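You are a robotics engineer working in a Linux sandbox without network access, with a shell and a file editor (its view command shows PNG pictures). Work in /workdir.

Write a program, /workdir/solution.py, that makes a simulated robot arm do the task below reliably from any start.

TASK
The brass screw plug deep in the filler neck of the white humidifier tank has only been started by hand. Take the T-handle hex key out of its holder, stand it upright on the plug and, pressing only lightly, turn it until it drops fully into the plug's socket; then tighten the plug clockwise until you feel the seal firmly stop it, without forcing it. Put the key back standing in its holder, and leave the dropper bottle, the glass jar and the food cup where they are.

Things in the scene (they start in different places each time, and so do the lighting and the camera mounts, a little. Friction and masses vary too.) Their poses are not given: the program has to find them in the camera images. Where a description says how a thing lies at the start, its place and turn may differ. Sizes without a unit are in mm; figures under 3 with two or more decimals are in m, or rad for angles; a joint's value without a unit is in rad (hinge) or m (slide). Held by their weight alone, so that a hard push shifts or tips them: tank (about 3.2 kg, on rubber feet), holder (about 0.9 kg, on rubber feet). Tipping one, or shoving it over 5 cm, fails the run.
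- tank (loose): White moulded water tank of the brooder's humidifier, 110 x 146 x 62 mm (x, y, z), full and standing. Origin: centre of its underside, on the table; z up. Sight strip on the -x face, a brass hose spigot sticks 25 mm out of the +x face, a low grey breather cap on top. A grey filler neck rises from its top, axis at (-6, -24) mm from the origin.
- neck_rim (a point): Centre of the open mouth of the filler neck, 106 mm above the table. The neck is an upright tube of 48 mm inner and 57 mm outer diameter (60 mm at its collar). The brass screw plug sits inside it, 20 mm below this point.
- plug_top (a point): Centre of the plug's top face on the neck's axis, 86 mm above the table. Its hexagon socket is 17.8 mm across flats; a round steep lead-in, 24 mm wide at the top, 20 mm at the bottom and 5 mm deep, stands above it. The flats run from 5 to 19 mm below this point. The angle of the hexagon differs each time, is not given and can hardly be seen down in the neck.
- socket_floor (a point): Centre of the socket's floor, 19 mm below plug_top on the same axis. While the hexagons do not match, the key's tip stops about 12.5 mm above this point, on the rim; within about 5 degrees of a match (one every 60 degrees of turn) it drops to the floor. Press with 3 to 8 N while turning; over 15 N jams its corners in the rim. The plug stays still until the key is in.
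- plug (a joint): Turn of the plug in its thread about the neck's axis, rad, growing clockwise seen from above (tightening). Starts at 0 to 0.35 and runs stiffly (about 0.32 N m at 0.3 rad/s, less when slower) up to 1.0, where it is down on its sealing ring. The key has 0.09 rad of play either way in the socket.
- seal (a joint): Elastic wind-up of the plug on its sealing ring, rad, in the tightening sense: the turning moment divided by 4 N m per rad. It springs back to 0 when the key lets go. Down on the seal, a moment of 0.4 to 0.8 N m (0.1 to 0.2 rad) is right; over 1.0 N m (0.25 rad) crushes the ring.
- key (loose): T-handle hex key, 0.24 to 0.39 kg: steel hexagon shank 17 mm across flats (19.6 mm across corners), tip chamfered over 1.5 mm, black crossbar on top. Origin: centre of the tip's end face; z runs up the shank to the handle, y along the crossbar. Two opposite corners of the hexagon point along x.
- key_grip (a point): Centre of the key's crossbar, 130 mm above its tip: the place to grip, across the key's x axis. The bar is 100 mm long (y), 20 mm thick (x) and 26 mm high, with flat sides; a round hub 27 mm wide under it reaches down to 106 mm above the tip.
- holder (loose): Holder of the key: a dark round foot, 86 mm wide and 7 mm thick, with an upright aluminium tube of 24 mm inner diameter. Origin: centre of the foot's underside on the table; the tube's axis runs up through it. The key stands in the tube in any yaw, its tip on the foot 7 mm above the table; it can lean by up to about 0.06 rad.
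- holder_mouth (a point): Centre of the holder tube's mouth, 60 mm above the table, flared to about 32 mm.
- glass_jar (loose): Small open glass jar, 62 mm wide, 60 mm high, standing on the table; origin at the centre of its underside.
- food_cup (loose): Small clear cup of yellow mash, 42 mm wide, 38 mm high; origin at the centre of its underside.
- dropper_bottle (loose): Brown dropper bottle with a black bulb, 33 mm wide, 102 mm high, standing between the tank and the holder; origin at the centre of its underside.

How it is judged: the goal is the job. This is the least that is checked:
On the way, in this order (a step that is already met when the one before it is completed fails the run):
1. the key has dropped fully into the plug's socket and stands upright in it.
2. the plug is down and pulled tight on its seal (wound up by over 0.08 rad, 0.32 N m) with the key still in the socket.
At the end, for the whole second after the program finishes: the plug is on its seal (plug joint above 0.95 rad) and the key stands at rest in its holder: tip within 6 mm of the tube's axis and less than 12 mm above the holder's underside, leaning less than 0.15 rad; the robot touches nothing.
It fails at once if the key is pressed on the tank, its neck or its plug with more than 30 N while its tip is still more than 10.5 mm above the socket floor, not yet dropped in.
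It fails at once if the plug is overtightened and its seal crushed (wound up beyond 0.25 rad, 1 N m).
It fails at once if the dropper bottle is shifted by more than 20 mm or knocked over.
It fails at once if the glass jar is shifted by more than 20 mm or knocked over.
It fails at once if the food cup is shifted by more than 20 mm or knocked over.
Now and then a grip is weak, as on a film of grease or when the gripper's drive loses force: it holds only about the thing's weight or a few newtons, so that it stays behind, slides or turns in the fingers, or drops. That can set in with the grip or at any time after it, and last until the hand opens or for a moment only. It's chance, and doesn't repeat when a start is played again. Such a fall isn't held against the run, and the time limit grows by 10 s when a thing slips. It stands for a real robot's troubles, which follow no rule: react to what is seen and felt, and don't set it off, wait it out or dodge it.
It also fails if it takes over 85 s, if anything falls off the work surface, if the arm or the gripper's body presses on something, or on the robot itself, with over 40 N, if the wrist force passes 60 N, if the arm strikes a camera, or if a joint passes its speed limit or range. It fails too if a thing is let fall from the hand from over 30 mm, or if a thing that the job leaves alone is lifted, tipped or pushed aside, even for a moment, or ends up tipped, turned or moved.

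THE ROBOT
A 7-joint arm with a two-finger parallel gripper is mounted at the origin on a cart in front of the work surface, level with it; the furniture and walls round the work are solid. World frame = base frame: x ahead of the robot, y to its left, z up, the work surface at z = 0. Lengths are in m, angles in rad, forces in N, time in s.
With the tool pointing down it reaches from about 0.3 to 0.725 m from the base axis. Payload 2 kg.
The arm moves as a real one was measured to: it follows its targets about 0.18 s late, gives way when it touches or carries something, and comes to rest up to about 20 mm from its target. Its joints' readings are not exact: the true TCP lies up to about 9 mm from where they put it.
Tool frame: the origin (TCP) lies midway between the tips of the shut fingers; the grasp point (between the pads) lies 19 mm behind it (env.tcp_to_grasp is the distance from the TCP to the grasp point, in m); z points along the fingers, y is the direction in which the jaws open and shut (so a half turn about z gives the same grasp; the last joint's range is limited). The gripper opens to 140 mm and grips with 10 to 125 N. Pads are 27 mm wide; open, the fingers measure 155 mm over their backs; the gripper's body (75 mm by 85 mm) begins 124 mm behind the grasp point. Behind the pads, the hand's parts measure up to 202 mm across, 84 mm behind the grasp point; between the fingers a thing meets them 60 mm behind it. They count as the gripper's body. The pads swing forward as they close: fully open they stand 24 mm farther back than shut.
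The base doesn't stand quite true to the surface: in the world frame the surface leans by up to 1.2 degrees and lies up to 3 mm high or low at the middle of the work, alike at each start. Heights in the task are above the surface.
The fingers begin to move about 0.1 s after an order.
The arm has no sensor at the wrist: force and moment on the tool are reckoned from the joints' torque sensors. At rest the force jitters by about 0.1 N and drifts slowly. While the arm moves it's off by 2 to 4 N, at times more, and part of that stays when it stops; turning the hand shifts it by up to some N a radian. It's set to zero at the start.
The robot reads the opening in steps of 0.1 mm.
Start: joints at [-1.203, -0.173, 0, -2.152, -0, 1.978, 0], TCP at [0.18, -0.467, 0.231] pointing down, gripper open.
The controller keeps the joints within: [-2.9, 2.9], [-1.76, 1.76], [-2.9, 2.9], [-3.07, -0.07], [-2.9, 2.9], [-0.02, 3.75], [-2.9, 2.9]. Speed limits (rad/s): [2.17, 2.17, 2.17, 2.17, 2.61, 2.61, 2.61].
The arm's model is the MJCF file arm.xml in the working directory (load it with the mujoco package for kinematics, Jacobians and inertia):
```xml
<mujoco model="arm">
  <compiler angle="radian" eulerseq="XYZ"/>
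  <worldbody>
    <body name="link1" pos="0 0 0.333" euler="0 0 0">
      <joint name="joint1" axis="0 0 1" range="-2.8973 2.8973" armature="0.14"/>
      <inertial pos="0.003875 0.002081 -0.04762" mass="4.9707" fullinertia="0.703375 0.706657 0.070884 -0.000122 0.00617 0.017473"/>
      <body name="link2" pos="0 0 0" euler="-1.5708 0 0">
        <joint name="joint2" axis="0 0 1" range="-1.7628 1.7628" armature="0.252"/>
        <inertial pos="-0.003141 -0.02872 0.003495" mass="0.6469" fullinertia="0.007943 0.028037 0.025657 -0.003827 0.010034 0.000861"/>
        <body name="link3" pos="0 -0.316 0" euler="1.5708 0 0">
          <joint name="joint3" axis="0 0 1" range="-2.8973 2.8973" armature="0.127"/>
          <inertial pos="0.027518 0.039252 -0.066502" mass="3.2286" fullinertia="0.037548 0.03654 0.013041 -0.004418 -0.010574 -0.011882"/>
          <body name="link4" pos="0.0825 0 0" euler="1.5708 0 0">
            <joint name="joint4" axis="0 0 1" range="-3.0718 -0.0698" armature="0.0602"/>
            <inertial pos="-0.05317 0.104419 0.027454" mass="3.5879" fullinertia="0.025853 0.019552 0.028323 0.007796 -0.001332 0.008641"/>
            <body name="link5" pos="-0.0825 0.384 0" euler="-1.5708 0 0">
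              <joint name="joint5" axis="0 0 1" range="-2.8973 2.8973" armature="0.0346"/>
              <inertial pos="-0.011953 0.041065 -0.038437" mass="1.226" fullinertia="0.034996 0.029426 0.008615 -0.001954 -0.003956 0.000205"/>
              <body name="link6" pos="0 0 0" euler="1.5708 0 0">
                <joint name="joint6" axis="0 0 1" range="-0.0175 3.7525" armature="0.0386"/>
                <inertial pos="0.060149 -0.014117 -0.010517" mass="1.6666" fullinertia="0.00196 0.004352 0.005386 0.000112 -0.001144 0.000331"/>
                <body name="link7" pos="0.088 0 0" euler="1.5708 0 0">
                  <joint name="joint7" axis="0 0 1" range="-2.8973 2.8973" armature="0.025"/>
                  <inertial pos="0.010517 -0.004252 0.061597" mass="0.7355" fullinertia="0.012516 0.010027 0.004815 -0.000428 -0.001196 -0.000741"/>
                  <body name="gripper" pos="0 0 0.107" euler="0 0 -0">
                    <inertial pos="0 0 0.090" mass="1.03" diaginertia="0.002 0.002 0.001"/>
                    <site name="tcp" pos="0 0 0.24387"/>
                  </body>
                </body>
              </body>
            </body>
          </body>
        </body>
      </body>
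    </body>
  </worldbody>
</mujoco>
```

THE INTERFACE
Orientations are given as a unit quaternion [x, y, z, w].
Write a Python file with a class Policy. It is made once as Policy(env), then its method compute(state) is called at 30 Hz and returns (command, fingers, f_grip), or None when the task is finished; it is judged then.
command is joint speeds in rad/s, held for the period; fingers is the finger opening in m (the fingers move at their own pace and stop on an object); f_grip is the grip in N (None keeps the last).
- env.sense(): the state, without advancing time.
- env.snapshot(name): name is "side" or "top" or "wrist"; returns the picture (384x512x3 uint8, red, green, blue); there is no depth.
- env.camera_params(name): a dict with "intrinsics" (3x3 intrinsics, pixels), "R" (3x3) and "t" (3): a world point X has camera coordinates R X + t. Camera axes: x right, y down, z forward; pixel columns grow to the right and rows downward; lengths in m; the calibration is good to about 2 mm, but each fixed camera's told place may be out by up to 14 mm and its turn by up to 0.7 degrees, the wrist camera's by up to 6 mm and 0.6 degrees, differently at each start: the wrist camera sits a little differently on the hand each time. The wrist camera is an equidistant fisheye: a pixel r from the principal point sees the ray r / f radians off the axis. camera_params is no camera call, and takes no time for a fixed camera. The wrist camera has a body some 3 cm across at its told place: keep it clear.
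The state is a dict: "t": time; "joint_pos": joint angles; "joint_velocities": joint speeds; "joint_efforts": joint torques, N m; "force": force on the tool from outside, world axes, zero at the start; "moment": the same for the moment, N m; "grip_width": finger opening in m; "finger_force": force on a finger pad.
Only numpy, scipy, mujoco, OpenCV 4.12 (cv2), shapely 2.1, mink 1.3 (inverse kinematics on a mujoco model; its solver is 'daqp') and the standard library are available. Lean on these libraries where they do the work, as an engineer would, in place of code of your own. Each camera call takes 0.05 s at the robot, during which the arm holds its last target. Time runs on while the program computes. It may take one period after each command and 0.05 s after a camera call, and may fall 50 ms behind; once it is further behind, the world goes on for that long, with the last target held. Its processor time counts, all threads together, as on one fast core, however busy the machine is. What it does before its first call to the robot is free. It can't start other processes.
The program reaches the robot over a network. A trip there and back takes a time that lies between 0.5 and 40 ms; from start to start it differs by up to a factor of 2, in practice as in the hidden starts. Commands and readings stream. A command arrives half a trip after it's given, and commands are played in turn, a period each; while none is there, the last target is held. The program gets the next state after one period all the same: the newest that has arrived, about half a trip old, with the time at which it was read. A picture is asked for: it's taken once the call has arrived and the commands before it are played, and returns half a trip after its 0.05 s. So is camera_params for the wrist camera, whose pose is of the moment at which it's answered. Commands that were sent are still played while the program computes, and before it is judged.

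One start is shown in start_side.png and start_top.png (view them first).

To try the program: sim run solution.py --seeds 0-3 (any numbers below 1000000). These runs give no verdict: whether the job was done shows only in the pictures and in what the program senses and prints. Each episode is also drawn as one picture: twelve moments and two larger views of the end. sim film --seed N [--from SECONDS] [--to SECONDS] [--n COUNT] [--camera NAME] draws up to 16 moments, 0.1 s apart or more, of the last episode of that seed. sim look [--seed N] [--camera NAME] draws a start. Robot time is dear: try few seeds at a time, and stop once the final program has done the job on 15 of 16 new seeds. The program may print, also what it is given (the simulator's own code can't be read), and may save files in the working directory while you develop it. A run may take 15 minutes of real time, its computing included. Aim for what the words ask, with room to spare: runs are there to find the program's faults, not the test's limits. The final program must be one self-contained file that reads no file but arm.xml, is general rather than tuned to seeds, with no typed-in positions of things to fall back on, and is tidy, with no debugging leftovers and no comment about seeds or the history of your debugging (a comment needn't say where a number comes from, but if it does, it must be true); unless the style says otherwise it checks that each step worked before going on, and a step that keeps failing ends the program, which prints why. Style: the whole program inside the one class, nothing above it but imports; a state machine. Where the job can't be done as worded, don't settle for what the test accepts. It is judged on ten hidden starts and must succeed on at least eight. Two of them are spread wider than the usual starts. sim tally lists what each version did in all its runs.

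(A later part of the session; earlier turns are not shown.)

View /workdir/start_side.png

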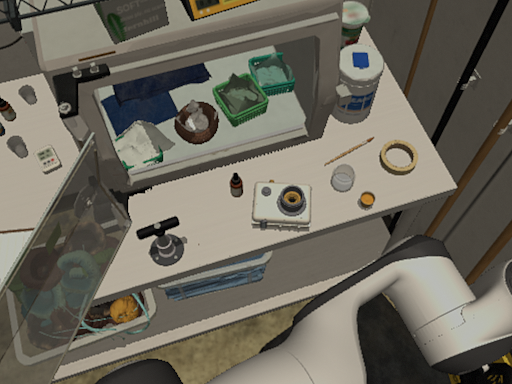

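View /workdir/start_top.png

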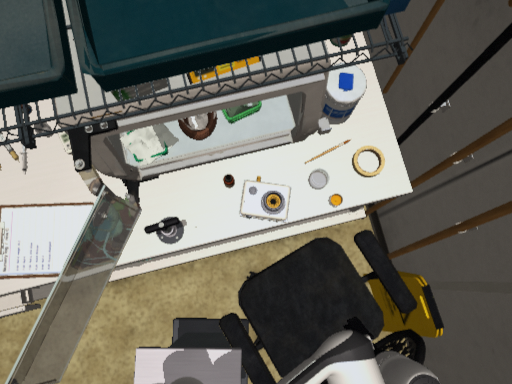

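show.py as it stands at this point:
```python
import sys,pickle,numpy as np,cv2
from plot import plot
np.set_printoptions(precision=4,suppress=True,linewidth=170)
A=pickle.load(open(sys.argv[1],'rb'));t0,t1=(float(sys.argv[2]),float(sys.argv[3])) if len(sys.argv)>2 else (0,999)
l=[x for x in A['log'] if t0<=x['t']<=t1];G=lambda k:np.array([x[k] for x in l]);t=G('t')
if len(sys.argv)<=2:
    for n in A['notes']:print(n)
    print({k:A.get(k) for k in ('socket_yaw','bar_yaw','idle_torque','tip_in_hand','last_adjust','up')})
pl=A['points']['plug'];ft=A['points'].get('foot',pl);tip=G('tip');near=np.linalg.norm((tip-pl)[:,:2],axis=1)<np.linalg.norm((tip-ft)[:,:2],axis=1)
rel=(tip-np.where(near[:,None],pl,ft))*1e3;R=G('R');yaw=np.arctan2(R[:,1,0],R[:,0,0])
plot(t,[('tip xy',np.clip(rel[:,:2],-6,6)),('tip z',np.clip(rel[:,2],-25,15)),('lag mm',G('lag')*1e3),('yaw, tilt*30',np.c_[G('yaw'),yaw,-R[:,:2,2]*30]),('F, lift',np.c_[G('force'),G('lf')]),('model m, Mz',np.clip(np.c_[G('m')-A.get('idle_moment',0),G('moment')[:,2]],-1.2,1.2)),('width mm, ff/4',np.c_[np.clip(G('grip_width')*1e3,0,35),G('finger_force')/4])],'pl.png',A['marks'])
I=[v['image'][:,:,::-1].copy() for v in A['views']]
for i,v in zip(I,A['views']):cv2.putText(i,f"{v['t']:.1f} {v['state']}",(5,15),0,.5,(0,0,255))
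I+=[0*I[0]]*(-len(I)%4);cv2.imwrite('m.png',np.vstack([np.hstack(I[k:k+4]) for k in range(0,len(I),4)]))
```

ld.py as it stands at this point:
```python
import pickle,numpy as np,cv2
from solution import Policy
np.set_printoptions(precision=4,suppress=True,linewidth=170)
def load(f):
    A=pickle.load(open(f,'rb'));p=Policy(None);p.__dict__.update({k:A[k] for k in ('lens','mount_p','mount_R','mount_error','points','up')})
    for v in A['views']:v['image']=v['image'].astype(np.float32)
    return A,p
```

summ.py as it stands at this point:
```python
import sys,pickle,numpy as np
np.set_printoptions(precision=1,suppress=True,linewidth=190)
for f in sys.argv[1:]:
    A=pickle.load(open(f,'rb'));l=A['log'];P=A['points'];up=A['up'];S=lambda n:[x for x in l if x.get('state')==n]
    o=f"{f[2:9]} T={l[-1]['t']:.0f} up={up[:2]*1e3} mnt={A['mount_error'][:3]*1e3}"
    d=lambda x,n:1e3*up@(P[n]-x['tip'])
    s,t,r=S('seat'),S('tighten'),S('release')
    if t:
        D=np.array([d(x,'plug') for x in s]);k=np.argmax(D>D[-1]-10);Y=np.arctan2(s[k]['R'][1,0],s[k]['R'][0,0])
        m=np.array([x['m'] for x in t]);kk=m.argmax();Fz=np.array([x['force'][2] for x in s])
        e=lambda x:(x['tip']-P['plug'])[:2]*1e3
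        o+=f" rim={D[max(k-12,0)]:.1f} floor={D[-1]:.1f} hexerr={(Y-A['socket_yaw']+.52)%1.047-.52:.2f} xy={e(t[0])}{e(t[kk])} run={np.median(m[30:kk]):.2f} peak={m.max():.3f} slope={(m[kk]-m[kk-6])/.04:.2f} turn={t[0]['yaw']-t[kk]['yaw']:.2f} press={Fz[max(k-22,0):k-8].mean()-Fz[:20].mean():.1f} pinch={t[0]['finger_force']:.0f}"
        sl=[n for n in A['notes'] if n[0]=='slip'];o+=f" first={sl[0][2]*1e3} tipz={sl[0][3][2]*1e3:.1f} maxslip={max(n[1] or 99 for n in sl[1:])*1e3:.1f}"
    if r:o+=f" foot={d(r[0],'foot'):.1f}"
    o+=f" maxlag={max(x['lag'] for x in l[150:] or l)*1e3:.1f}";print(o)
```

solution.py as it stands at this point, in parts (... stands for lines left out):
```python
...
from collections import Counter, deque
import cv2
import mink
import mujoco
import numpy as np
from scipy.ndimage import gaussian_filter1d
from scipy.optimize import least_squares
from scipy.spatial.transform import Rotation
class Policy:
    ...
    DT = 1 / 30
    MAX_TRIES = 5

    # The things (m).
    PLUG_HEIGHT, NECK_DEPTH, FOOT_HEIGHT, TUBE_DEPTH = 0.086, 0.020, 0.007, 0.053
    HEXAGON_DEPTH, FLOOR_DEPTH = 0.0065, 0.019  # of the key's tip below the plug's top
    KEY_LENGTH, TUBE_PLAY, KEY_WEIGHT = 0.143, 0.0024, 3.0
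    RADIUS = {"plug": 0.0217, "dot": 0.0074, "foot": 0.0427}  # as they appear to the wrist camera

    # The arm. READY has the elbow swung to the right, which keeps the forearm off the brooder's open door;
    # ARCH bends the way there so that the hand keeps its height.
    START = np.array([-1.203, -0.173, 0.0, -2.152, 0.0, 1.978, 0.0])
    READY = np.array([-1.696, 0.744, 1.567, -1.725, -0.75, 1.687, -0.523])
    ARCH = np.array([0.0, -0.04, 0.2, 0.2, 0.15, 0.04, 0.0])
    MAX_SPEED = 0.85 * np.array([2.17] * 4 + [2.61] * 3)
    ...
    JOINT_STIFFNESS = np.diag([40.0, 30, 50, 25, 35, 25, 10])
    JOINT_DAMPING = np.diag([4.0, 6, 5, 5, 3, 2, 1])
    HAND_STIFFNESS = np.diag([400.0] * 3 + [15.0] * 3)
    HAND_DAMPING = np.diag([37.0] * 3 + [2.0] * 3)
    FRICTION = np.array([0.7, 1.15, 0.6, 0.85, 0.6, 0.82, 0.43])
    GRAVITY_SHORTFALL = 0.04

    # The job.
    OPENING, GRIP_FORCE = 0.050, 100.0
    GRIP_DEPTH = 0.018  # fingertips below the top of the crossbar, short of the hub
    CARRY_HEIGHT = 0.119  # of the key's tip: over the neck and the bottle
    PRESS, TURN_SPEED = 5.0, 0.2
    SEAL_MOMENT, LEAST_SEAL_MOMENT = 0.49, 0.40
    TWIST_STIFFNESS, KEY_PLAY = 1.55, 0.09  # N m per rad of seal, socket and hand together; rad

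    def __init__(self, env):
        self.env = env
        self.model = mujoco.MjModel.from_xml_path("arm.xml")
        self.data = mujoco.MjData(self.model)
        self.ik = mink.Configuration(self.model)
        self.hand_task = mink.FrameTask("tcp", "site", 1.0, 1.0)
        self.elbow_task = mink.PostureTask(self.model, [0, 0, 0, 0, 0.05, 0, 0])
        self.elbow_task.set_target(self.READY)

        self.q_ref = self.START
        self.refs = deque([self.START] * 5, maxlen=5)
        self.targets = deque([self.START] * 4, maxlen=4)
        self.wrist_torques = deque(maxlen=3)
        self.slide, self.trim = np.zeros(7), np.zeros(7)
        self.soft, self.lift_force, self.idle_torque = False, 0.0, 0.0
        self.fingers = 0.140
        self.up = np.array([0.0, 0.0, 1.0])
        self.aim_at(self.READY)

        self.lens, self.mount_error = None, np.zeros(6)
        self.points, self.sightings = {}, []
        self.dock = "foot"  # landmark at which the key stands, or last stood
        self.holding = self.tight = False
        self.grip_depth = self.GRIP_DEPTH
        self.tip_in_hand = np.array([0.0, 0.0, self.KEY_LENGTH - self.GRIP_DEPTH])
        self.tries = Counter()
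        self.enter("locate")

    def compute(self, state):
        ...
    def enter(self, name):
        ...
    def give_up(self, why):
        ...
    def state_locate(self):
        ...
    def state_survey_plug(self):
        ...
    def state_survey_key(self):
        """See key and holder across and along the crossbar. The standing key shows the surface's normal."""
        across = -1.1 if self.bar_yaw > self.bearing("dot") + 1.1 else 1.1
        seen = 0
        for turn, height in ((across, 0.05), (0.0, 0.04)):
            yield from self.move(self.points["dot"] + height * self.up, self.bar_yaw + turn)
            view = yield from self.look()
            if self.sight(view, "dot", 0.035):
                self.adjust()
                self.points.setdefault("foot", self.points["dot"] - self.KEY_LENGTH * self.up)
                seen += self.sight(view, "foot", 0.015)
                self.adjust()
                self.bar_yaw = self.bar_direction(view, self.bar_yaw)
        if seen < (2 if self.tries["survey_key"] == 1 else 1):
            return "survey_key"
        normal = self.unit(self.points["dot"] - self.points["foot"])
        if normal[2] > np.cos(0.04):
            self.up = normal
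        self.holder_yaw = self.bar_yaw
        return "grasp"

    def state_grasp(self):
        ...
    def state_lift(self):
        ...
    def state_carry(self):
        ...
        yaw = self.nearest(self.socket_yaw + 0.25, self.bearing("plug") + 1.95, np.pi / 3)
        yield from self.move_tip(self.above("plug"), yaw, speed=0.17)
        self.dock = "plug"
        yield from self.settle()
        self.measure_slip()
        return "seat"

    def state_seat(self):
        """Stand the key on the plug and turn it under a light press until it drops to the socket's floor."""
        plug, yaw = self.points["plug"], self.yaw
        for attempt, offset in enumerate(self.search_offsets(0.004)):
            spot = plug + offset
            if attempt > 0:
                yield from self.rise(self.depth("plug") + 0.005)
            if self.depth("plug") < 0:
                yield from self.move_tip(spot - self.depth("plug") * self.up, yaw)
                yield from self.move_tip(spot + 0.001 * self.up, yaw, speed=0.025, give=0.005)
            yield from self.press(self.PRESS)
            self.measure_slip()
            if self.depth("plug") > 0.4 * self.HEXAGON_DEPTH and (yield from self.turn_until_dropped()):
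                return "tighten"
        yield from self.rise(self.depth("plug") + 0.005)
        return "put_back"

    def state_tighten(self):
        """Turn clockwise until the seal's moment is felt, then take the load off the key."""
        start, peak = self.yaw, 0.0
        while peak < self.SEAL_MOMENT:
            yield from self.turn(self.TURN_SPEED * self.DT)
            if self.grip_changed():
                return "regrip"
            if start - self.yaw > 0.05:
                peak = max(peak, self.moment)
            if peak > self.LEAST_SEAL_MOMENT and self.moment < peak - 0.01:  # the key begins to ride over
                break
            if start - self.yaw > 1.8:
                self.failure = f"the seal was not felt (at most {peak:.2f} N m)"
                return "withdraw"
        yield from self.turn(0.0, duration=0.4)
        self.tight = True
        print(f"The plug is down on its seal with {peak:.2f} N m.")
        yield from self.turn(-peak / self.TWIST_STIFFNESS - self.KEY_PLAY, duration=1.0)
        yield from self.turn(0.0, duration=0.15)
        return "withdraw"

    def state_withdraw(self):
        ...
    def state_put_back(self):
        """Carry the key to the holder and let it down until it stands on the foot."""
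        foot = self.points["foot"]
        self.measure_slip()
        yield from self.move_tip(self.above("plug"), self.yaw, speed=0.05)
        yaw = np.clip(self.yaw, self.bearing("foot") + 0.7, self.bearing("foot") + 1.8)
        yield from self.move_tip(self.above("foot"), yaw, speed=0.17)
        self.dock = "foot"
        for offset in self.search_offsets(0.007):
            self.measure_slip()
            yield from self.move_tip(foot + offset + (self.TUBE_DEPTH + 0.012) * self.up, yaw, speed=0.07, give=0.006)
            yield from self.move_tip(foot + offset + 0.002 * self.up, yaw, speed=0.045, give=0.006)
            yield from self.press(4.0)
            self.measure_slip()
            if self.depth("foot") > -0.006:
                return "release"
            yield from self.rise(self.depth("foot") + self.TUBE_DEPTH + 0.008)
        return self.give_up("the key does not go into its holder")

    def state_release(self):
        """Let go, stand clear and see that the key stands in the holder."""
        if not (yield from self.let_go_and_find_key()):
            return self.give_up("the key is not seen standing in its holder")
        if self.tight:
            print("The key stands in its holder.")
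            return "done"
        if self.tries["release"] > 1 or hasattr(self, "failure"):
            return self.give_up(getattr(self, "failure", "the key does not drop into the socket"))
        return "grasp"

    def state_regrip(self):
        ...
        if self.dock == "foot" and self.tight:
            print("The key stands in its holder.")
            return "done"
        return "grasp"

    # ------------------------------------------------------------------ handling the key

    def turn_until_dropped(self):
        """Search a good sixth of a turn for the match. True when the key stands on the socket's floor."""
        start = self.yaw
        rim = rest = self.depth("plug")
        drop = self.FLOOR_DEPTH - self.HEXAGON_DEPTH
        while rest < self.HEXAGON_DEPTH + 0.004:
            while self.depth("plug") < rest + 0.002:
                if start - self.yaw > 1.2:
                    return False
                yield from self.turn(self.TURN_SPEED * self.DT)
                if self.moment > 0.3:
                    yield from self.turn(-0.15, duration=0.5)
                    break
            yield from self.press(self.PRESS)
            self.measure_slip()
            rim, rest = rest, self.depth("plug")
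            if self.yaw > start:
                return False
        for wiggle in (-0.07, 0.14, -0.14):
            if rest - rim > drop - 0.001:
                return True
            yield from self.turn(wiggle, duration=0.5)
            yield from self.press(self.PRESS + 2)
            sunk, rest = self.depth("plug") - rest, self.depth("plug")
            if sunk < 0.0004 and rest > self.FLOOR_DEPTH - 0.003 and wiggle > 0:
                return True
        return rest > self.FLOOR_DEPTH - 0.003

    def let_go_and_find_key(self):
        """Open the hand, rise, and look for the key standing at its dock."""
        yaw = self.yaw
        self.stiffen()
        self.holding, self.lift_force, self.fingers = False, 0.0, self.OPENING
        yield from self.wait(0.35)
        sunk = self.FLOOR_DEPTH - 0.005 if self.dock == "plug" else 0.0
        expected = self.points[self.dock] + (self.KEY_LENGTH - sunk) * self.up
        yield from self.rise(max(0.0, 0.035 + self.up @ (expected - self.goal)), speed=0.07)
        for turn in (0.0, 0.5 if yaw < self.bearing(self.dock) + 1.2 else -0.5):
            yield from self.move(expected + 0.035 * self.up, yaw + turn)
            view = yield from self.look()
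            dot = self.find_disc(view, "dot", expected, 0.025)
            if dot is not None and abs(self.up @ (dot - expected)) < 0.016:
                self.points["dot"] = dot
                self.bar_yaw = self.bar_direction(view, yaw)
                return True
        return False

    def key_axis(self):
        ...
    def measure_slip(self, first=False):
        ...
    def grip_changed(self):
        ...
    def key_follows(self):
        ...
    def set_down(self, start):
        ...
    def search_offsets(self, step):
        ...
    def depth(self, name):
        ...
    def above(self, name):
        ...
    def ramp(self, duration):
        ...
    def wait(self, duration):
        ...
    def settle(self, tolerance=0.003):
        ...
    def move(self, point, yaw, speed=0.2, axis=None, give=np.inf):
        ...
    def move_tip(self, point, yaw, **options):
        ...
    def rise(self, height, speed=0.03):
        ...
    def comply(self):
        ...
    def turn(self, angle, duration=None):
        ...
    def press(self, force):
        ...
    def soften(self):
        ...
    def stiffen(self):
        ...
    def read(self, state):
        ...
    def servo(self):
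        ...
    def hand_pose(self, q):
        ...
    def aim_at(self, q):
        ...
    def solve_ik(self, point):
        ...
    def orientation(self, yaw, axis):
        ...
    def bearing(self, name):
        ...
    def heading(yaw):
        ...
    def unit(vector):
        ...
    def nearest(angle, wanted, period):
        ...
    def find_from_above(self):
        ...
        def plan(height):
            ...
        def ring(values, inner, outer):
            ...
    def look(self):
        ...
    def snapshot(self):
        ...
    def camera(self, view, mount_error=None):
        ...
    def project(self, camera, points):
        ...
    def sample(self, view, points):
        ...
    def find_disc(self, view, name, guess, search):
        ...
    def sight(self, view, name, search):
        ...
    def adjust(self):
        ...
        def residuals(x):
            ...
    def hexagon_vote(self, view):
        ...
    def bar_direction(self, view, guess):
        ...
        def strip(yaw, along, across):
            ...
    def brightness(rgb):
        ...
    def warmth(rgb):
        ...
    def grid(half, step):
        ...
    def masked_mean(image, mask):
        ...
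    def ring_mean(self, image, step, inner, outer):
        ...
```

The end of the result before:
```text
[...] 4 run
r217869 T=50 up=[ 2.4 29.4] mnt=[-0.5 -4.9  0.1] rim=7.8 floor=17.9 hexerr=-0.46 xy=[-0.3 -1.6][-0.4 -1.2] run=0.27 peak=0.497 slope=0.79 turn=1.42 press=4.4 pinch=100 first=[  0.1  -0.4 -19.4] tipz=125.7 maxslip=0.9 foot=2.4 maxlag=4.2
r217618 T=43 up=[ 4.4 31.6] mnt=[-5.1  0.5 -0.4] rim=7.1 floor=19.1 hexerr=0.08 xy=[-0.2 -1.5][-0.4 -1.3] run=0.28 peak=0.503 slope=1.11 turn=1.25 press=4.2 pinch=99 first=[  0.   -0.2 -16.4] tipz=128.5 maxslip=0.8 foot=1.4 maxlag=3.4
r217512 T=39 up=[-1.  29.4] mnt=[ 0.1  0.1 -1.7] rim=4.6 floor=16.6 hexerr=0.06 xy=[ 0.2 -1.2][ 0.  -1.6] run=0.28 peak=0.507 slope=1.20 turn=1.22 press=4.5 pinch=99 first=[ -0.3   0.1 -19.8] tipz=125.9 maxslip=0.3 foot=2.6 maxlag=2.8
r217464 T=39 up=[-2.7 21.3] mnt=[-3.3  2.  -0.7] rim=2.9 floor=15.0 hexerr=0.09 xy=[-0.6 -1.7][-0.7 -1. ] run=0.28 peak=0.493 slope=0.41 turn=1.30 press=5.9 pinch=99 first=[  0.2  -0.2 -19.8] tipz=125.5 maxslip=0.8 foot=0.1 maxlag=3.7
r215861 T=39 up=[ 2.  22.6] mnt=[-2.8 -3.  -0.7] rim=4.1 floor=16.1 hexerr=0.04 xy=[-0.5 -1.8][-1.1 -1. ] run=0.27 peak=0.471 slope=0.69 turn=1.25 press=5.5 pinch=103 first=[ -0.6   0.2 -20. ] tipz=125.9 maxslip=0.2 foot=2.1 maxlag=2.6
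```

```bash
cd /workdir; python show.py d/r217869_2499.pkl 12 52; cp pl.png pl_1.png; python show.py d/r217618_2493.pkl 12 22; python - <<'E'
from ld import *
for f in ('d/r217869_2499.pkl','d/r217618_2493.pkl','d/r217512_2498.pkl','d/r217464_2496.pkl'):
    A,p=load(f);print(f,A['socket_yaw'])
    for n in A['notes'][:14]:print('  ',n)
    l=A['log'];k=[i for i,x in enumerate(l) if x['finger_force']>0][0]
    print([(round(x['grip_width']*1e3,1),round(x['finger_force'])) for x in l[k-1:k+8]])
E
```

View /workdir/pl_1.png

View /workdir/pics/film_13_15.png

```text
d/r217869_2499.pkl -0.08460313081741333
   (5.0, ('plug', array([0.5608, 0.0757, 0.086 ]), np.float64(0.02144), np.float64(1.0), 0.6), array([0.5615, 0.0771, 0.0818]))
   (6.4, ('plug', array([0.5549, 0.0726, 0.086 ]), np.float64(0.02125), np.float64(1.0), 0.64), array([0.5562, 0.0731, 0.0787]))
   ('hex', np.float32(0.58), np.float32(-0.075))
   (7.8, ('plug', array([0.5595, 0.0783, 0.0796]), np.float64(0.02183), np.float64(1.0), 0.65), array([0.5594, 0.0779, 0.0816]))
   ('hex', np.float32(0.62), np.float32(-0.095))
   (9.9, ('plug', array([0.5529, 0.0789, 0.0805]), np.float64(0.0217), np.float64(1.0), 0.65), array([0.5529, 0.0789, 0.0806]))
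   ('hex', np.float32(0.59), np.float32(-0.083))
   (13.1, ('dot', array([ 0.6138, -0.3108,  0.15  ]), np.float64(0.0075), np.float64(1.0), 1.02), array([ 0.6131, -0.3112,  0.1538]))
   (13.1, ('foot', array([ 0.6129, -0.3149,  0.0104]), np.float64(0.04303), np.float64(0.76), 0.43), array([ 0.6125, -0.3151,  0.0136]))
   (14.7, ('dot', array([ 0.6141, -0.3116,  0.1529]), np.float64(0.00745), np.float64(1.0), 1.11), array([ 0.614 , -0.3121,  0.1546]))
   (14.7, ('foot', array([ 0.6137, -0.3159,  0.0127]), np.float64(0.04266), np.float64(0.86), 0.57), array([ 0.6137, -0.3158,  0.0123]))
   (17.0, ('dot', array([ 0.6139, -0.3102,  0.1524]), np.float64(0.00749), np.float64(0.99), 1.25), array([ 0.6139, -0.3109,  0.1548]))
   ('slip', np.float64(0.0021253490943920514), array([ 0.0001, -0.0004, -0.0194]), array([0.0003, 0.    , 0.1257]))
   (17.8, ('dot', array([ 0.614 , -0.3105,  0.1802]), np.float64(0.00741), np.float64(1.0), 1.24), array([ 0.614 , -0.3106,  0.1805]))
[(27.7, 0), (19.4, 7), (15.1, 100), (15.1, 100), (15.1, 100), (15.1, 100), (15.1, 100), (15.1, 100), (15.1, 100)]
d/r217618_2493.pkl 0.45771201451619464
   (4.3, ('plug', array([ 0.5775, -0.0805,  0.086 ]), np.float64(0.02136), np.float64(1.0), 0.75), array([ 0.5787, -0.0789,  0.0803]))
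   (5.8, ('plug', array([ 0.5787, -0.0808,  0.086 ]), np.float64(0.02133), np.float64(1.0), 0.84), array([ 0.5799, -0.0807,  0.0801]))
   ('hex', np.float32(0.66), np.float32(0.464))
   (7.2, ('plug', array([ 0.5764, -0.078 ,  0.0808]), np.float64(0.02166), np.float64(1.0), 0.82), array([ 0.5764, -0.0778,  0.0801]))
   ('hex', np.float32(0.65), np.float32(0.446))
   (8.6, ('plug', array([ 0.576 , -0.0828,  0.0804]), np.float64(0.0218), np.float64(1.0), 0.82), array([ 0.5762, -0.0831,  0.082 ]))
   ('hex', np.float32(0.65), np.float32(0.463))
   (11.8, ('dot', array([ 0.6576, -0.2818,  0.15  ]), np.float64(0.00738), np.float64(1.0), 1.06), array([ 0.6578, -0.2818,  0.1492]))
   (11.8, ('foot', array([ 0.656 , -0.2856,  0.0063]), np.float64(0.04285), np.float64(0.62), 0.59), array([ 0.6558, -0.2856,  0.0078]))
   (13.3, ('dot', array([ 0.658 , -0.2811,  0.1492]), np.float64(0.00736), np.float64(1.0), 1.5), array([ 0.6581, -0.2807,  0.1477]))
   (13.3, ('foot', array([ 0.6567, -0.2869,  0.0078]), np.float64(0.04282), np.float64(0.72), 0.63), array([ 0.6567, -0.2871,  0.0089]))
   (17.1, ('dot', array([ 0.6614, -0.282 ,  0.1503]), np.float64(0.00736), np.float64(1.0), 1.47), array([ 0.6615, -0.2816,  0.149 ]))
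   (19.2, ('dot', array([ 0.6617, -0.2812,  0.149 ]), np.float64(0.00749), np.float64(0.97), 1.56), array([ 0.6616, -0.282 ,  0.1515]))
   ('slip', np.float64(0.0019126243913405758), array([ 0.    , -0.0002, -0.0164]), array([0.0003, 0.    , 0.1285]))
[(35.9, 0), (27.7, 0), (20.6, 56), (15.3, 168), (15.3, 169), (15.3, 171), (15.3, 170), (15.3, 170), (15.3, 170)]
d/r217512_2498.pkl -0.03932857265075048
   (4.7, ('plug', array([ 0.5972, -0.0031,  0.086 ]), np.float64(0.02101), np.float64(0.98), 0.65), array([0.5998, 0.0005, 0.0744]))
   (6.1, ('plug', array([0.5949, 0.0009, 0.086 ]), np.float64(0.0209), np.float64(1.0), 0.7), array([0.5975, 0.0017, 0.073 ]))
   ('hex', np.float32(0.63), np.float32(-0.039))
   (7.5, ('plug', array([0.5978, 0.0007, 0.0745]), np.float64(0.02165), np.float64(1.0), 0.7), array([0.5978, 0.0008, 0.0737]))
   ('hex', np.float32(0.64), np.float32(-0.038))
   (8.9, ('plug', array([0.5984, 0.0016, 0.0741]), np.float64(0.02169), np.float64(1.0), 0.67), array([0.5984, 0.0017, 0.0739]))
   ('hex', np.float32(0.67), np.float32(-0.041))
   (12.2, ('dot', array([ 0.656 , -0.1728,  0.15  ]), np.float64(0.00723), np.float64(1.0), 0.69), array([ 0.6576, -0.1725,  0.1437]))
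   (12.2, ('foot', array([ 0.6576, -0.1766,  0.0014]), np.float64(0.04317), np.float64(0.68), 0.55), array([ 0.6568, -0.1767,  0.006 ]))
   (13.8, ('dot', array([ 0.6579, -0.1725,  0.1445]), np.float64(0.00742), np.float64(1.0), 0.77), array([ 0.6579, -0.1727,  0.1453]))
   (13.8, ('foot', array([ 0.6582, -0.1772,  0.006 ]), np.float64(0.04245), np.float64(0.82), 0.62), array([ 0.6583, -0.1768,  0.0036]))
   (16.1, ('dot', array([ 0.6581, -0.1716,  0.1446]), np.float64(0.0075), np.float64(1.0), 1.01), array([ 0.6579, -0.1725,  0.1475]))
   ('slip', np.float64(0.002657966244980843), array([-0.0003,  0.0001, -0.0198]), array([-0.0001,  0.    ,  0.1259]))
   (16.9, ('dot', array([ 0.658 , -0.1721,  0.1732]), np.float64(0.00739), np.float64(1.0), 1.02), array([ 0.6581, -0.172 ,  0.173 ]))
[(35.9, 0), (27.7, 1), (21.0, 64), (18.2, 98), (18.2, 98), (18.2, 98), (18.2, 98), (18.2, 98), (18.2, 98)]
d/r217464_2496.pkl -0.18512272834777832
   (3.2, ('plug', array([ 0.6139, -0.2782,  0.086 ]), np.float64(0.02156), np.float64(0.93), 0.56), array([ 0.6146, -0.2778,  0.0838]))
   (4.5, ('plug', array([ 0.6139, -0.2773,  0.086 ]), np.float64(0.02142), np.float64(0.94), 0.62), array([ 0.6148, -0.2775,  0.0816]))
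   ('hex', np.float32(0.58), np.float32(-0.166))
   (5.9, ('plug', array([ 0.6134, -0.2758,  0.0821]), np.float64(0.02175), np.float64(1.0), 0.65), array([ 0.6133, -0.2759,  0.0829]))
   ('hex', np.float32(0.55), np.float32(-0.18))
   (7.3, ('plug', array([ 0.6124, -0.2774,  0.0824]), np.float64(0.02169), np.float64(1.0), 0.56), array([ 0.6124, -0.2774,  0.0823]))
   ('hex', np.float32(0.64), np.float32(-0.207))
   (10.6, ('dot', array([0.5679, 0.0754, 0.15  ]), np.float64(0.00725), np.float64(1.0), 0.61), array([0.5687, 0.0768, 0.1444]))
   (10.6, ('foot', array([0.5686, 0.0724, 0.002 ]), np.float64(0.04292), np.float64(0.64), 0.42), array([0.5684, 0.072 , 0.0042]))
   (12.0, ('dot', array([0.5678, 0.0766, 0.1452]), np.float64(0.00745), np.float64(1.0), 0.67), array([0.568 , 0.0762, 0.1468]))
   (12.0, ('foot', array([0.5695, 0.0726, 0.0045]), np.float64(0.0428), np.float64(0.9), 0.56), array([0.5696, 0.0725, 0.0054]))
   (14.2, ('dot', array([0.5684, 0.0772, 0.147 ]), np.float64(0.00745), np.float64(1.0), 0.91), array([0.5686, 0.0767, 0.1484]))
   ('slip', np.float64(0.0023356249799403616), array([ 0.0002, -0.0002, -0.0198]), array([-0.    ,  0.    ,  0.1255]))
   (15.0, ('dot', array([0.5693, 0.0769, 0.1747]), np.float64(0.00738), np.float64(1.0), 0.91), array([0.5692, 0.0771, 0.1742]))
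[(27.7, 0), (19.4, 8), (15.1, 100), (15.1, 100), (15.1, 100), (15.1, 100), (15.1, 100), (15.1, 100), (15.1, 100)]
```

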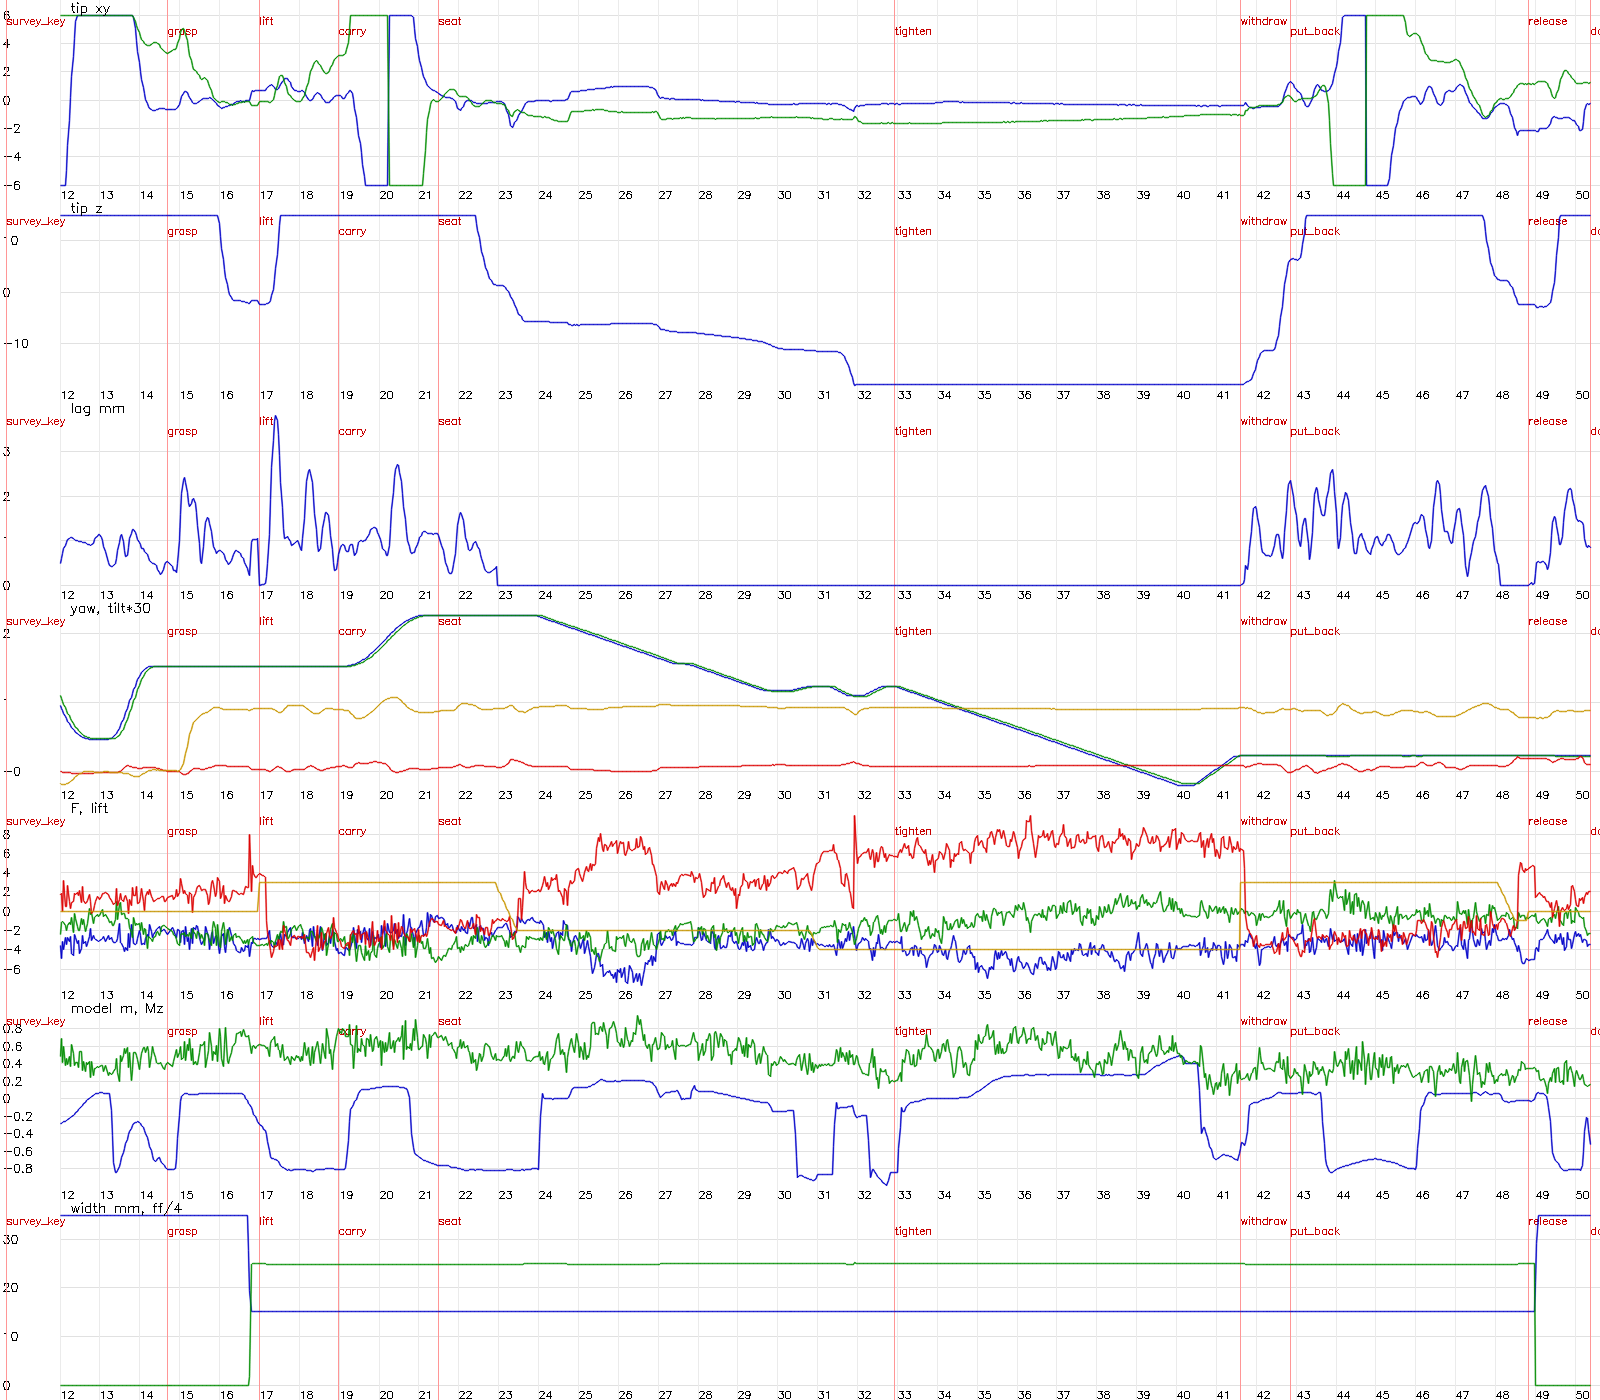

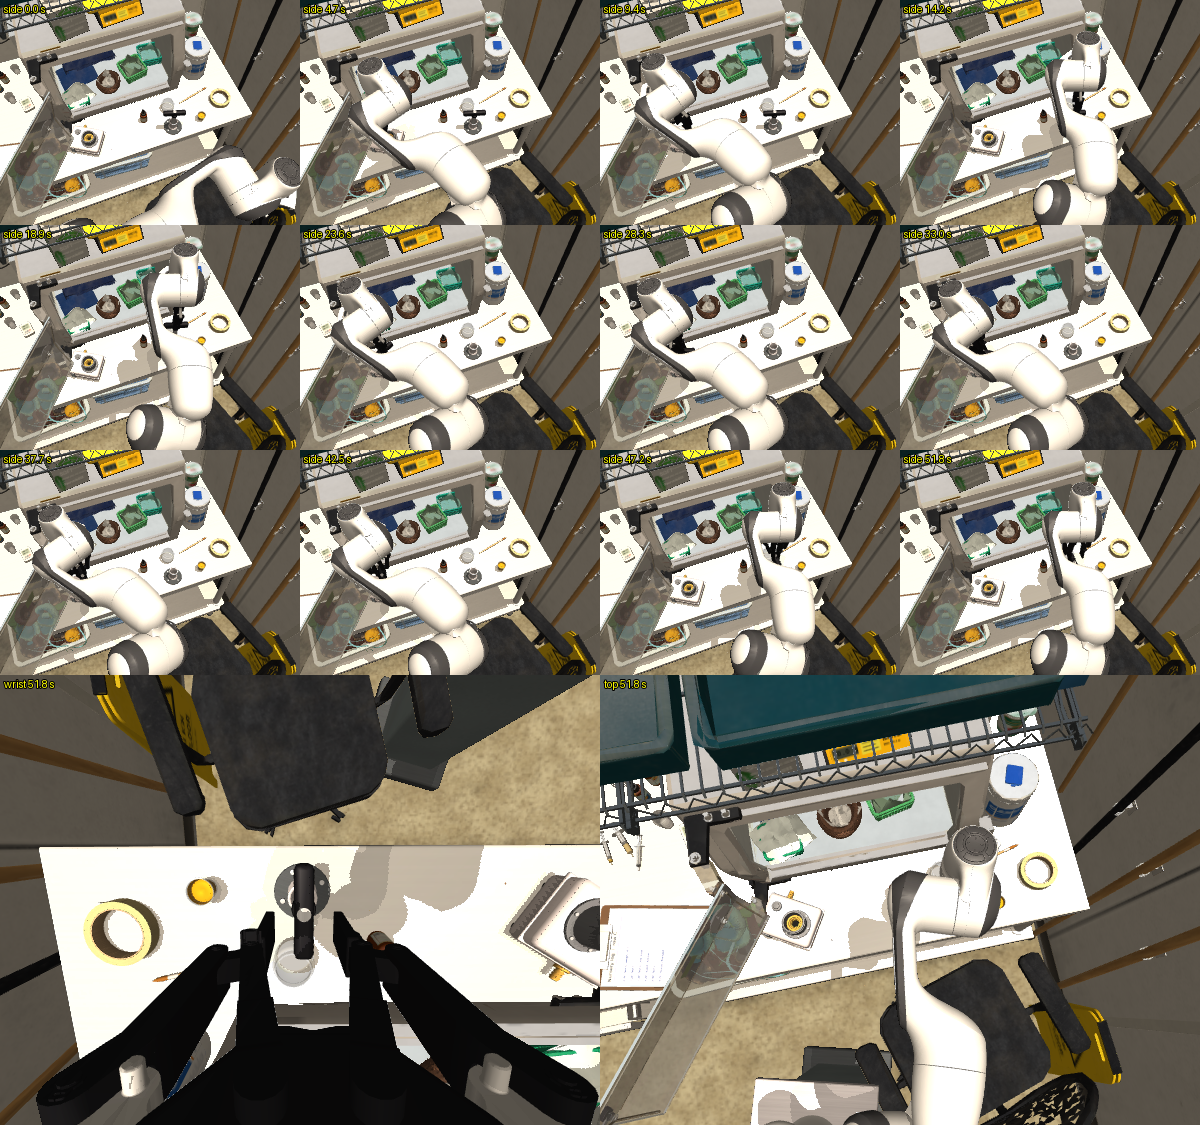

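```bash
cd /workdir; python - <<'E'
s=open('solution.py').read()
s=s.replace('"plug": 0.0217,','"plug": 0.02157,').replace("GRIP_DEPTH = 0.018 ","GRIP_DEPTH = 0.017 ")
a=s.index('    def state_seat(');b=s.index('    def state_tighten(')
s=s[:a]+'''    def state_seat(self):
        """Stand the key on the plug and turn it under a light press until it drops to the socket's floor."""
        match, landings = self.nearest(self.socket_yaw, self.yaw - 0.1, np.pi / 3), 0
        for attempt, offset in enumerate(self.search_offsets(0.004)):
            spot, yaw = self.points["plug"] + offset, match + 0.25 if attempt else self.yaw
            if attempt:
                yield from self.rise(self.depth("plug") + 0.005)
            if self.depth("plug") < -0.002:
                yield from self.move_tip(spot - self.depth("plug") * self.up, yaw)
                yield from self.move_tip(spot - 0.003 * self.up, yaw, speed=0.025, give=0.005)
            yield from self.press(self.PRESS)
            self.measure_slip()
            if self.depth("plug") > 0.4 * self.HEXAGON_DEPTH:
                if (yield from self.turn_until_dropped(match)):
                    return "tighten"
                landings += 1
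                if landings == 2:
                    break
        self.failure = "the key does not drop into the socket"
        yield from self.rise(self.depth("plug") + 0.005)
        return "put_back"

'''+s[b:]
a=s.index('    def turn_until_dropped(');b=s.index('    def let_go_and_find_key(')
s=s[:a]+'''    def turn_until_dropped(self, match):
        """Rock the key across the expected match, then across a whole sixth of a turn. True when it is fully in."""
        rim = rest = self.depth("plug")
        for end in match + np.array([-0.1, 0.1, -0.1, 0.55, -0.55]):
            while abs(self.yaw - end) > 0.01 and rest < self.HEXAGON_DEPTH + 0.005:
                sense = np.sign(self.yaw - end)
                yield from self.turn(sense * self.TURN_SPEED * self.DT)
                if self.depth("plug") > rest + 0.002:
                    yield from self.press(self.PRESS)
                    self.measure_slip()
                    rim, rest = rest, self.depth("plug")
                elif sense > 0 and self.moment > 0.25:  # a corner has caught
                    break
        if rest < self.HEXAGON_DEPTH + 0.005:
            return False
        if rest - rim > self.FLOOR_DEPTH - self.HEXAGON_DEPTH - 0.001:
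            return True
        # The whole drop was not felt in one go: rock the key until it sinks no farther.
        for _ in range(3):
            for wiggle in (-0.08, 0.08):
                yield from self.turn(wiggle)
                yield from self.press(self.PRESS + 1)
            self.measure_slip()
            sunk, rest = self.depth("plug") - rest, self.depth("plug")
            if sunk < 0.0004:
                break
        return rest > self.FLOOR_DEPTH - 0.004

'''+s[b:]
s=s.replace("foot + offset + 0.002 * self.up","foot + offset")
s=s.replace('''        if self.tries["release"] > 1 or hasattr(self, "failure"):
            return self.give_up(getattr(self, "failure", "the key does not drop into the socket"))
        return "grasp"''','''        return self.give_up(self.failure) if self.tries["release"] > 1 else "grasp"''')
s=s.replace("        self.tries = Counter()\n","        self.tries, self.failure = Counter(), None\n")
s=s.replace("        self.holder_yaw = self.bar_yaw\n","")
open('solution.py','w').write(s)
E
python mkdev.py && sim run dev.py --seeds 23; f=$(ls -t d/r*.pkl | head -1); python summ.py $f; python show.py $f >/dev/null
```

View /workdir/pl.png

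View /workdir/m.png

```text
seed 23: ran (15.62 s, 0.37 s of it while the program computed)
  peaks (forces smoothed over 0.04 s; joint_speed as a share of its limit): {'wrist_N': 32.08, 'joint_speed': 0.73}
  printed:
    Stopped in state 'survey_key': the arm is held up by something in its way.
    /workdir/d/r219386_2623.pkl [(0, 'locate'), (5.0, 'survey_plug'), (13.7, 'survey_key'), (14.3, 'done')]
    {'plug': array([0.5422, 0.1249, 0.0827]), 'dot': array([ 0.5988, -0.1861,  0.15  ])} [-0.0012  0.0014  0.0036 -0.002  -0.0029 -0.0034] [0. 0. 1.]
seed 23 drawn, picture: /workdir/pics/film_14_23.png
1 run
r219386 T=14 up=[0. 0.] mnt=[-1.2  1.4  3.6] maxlag=27.5
```

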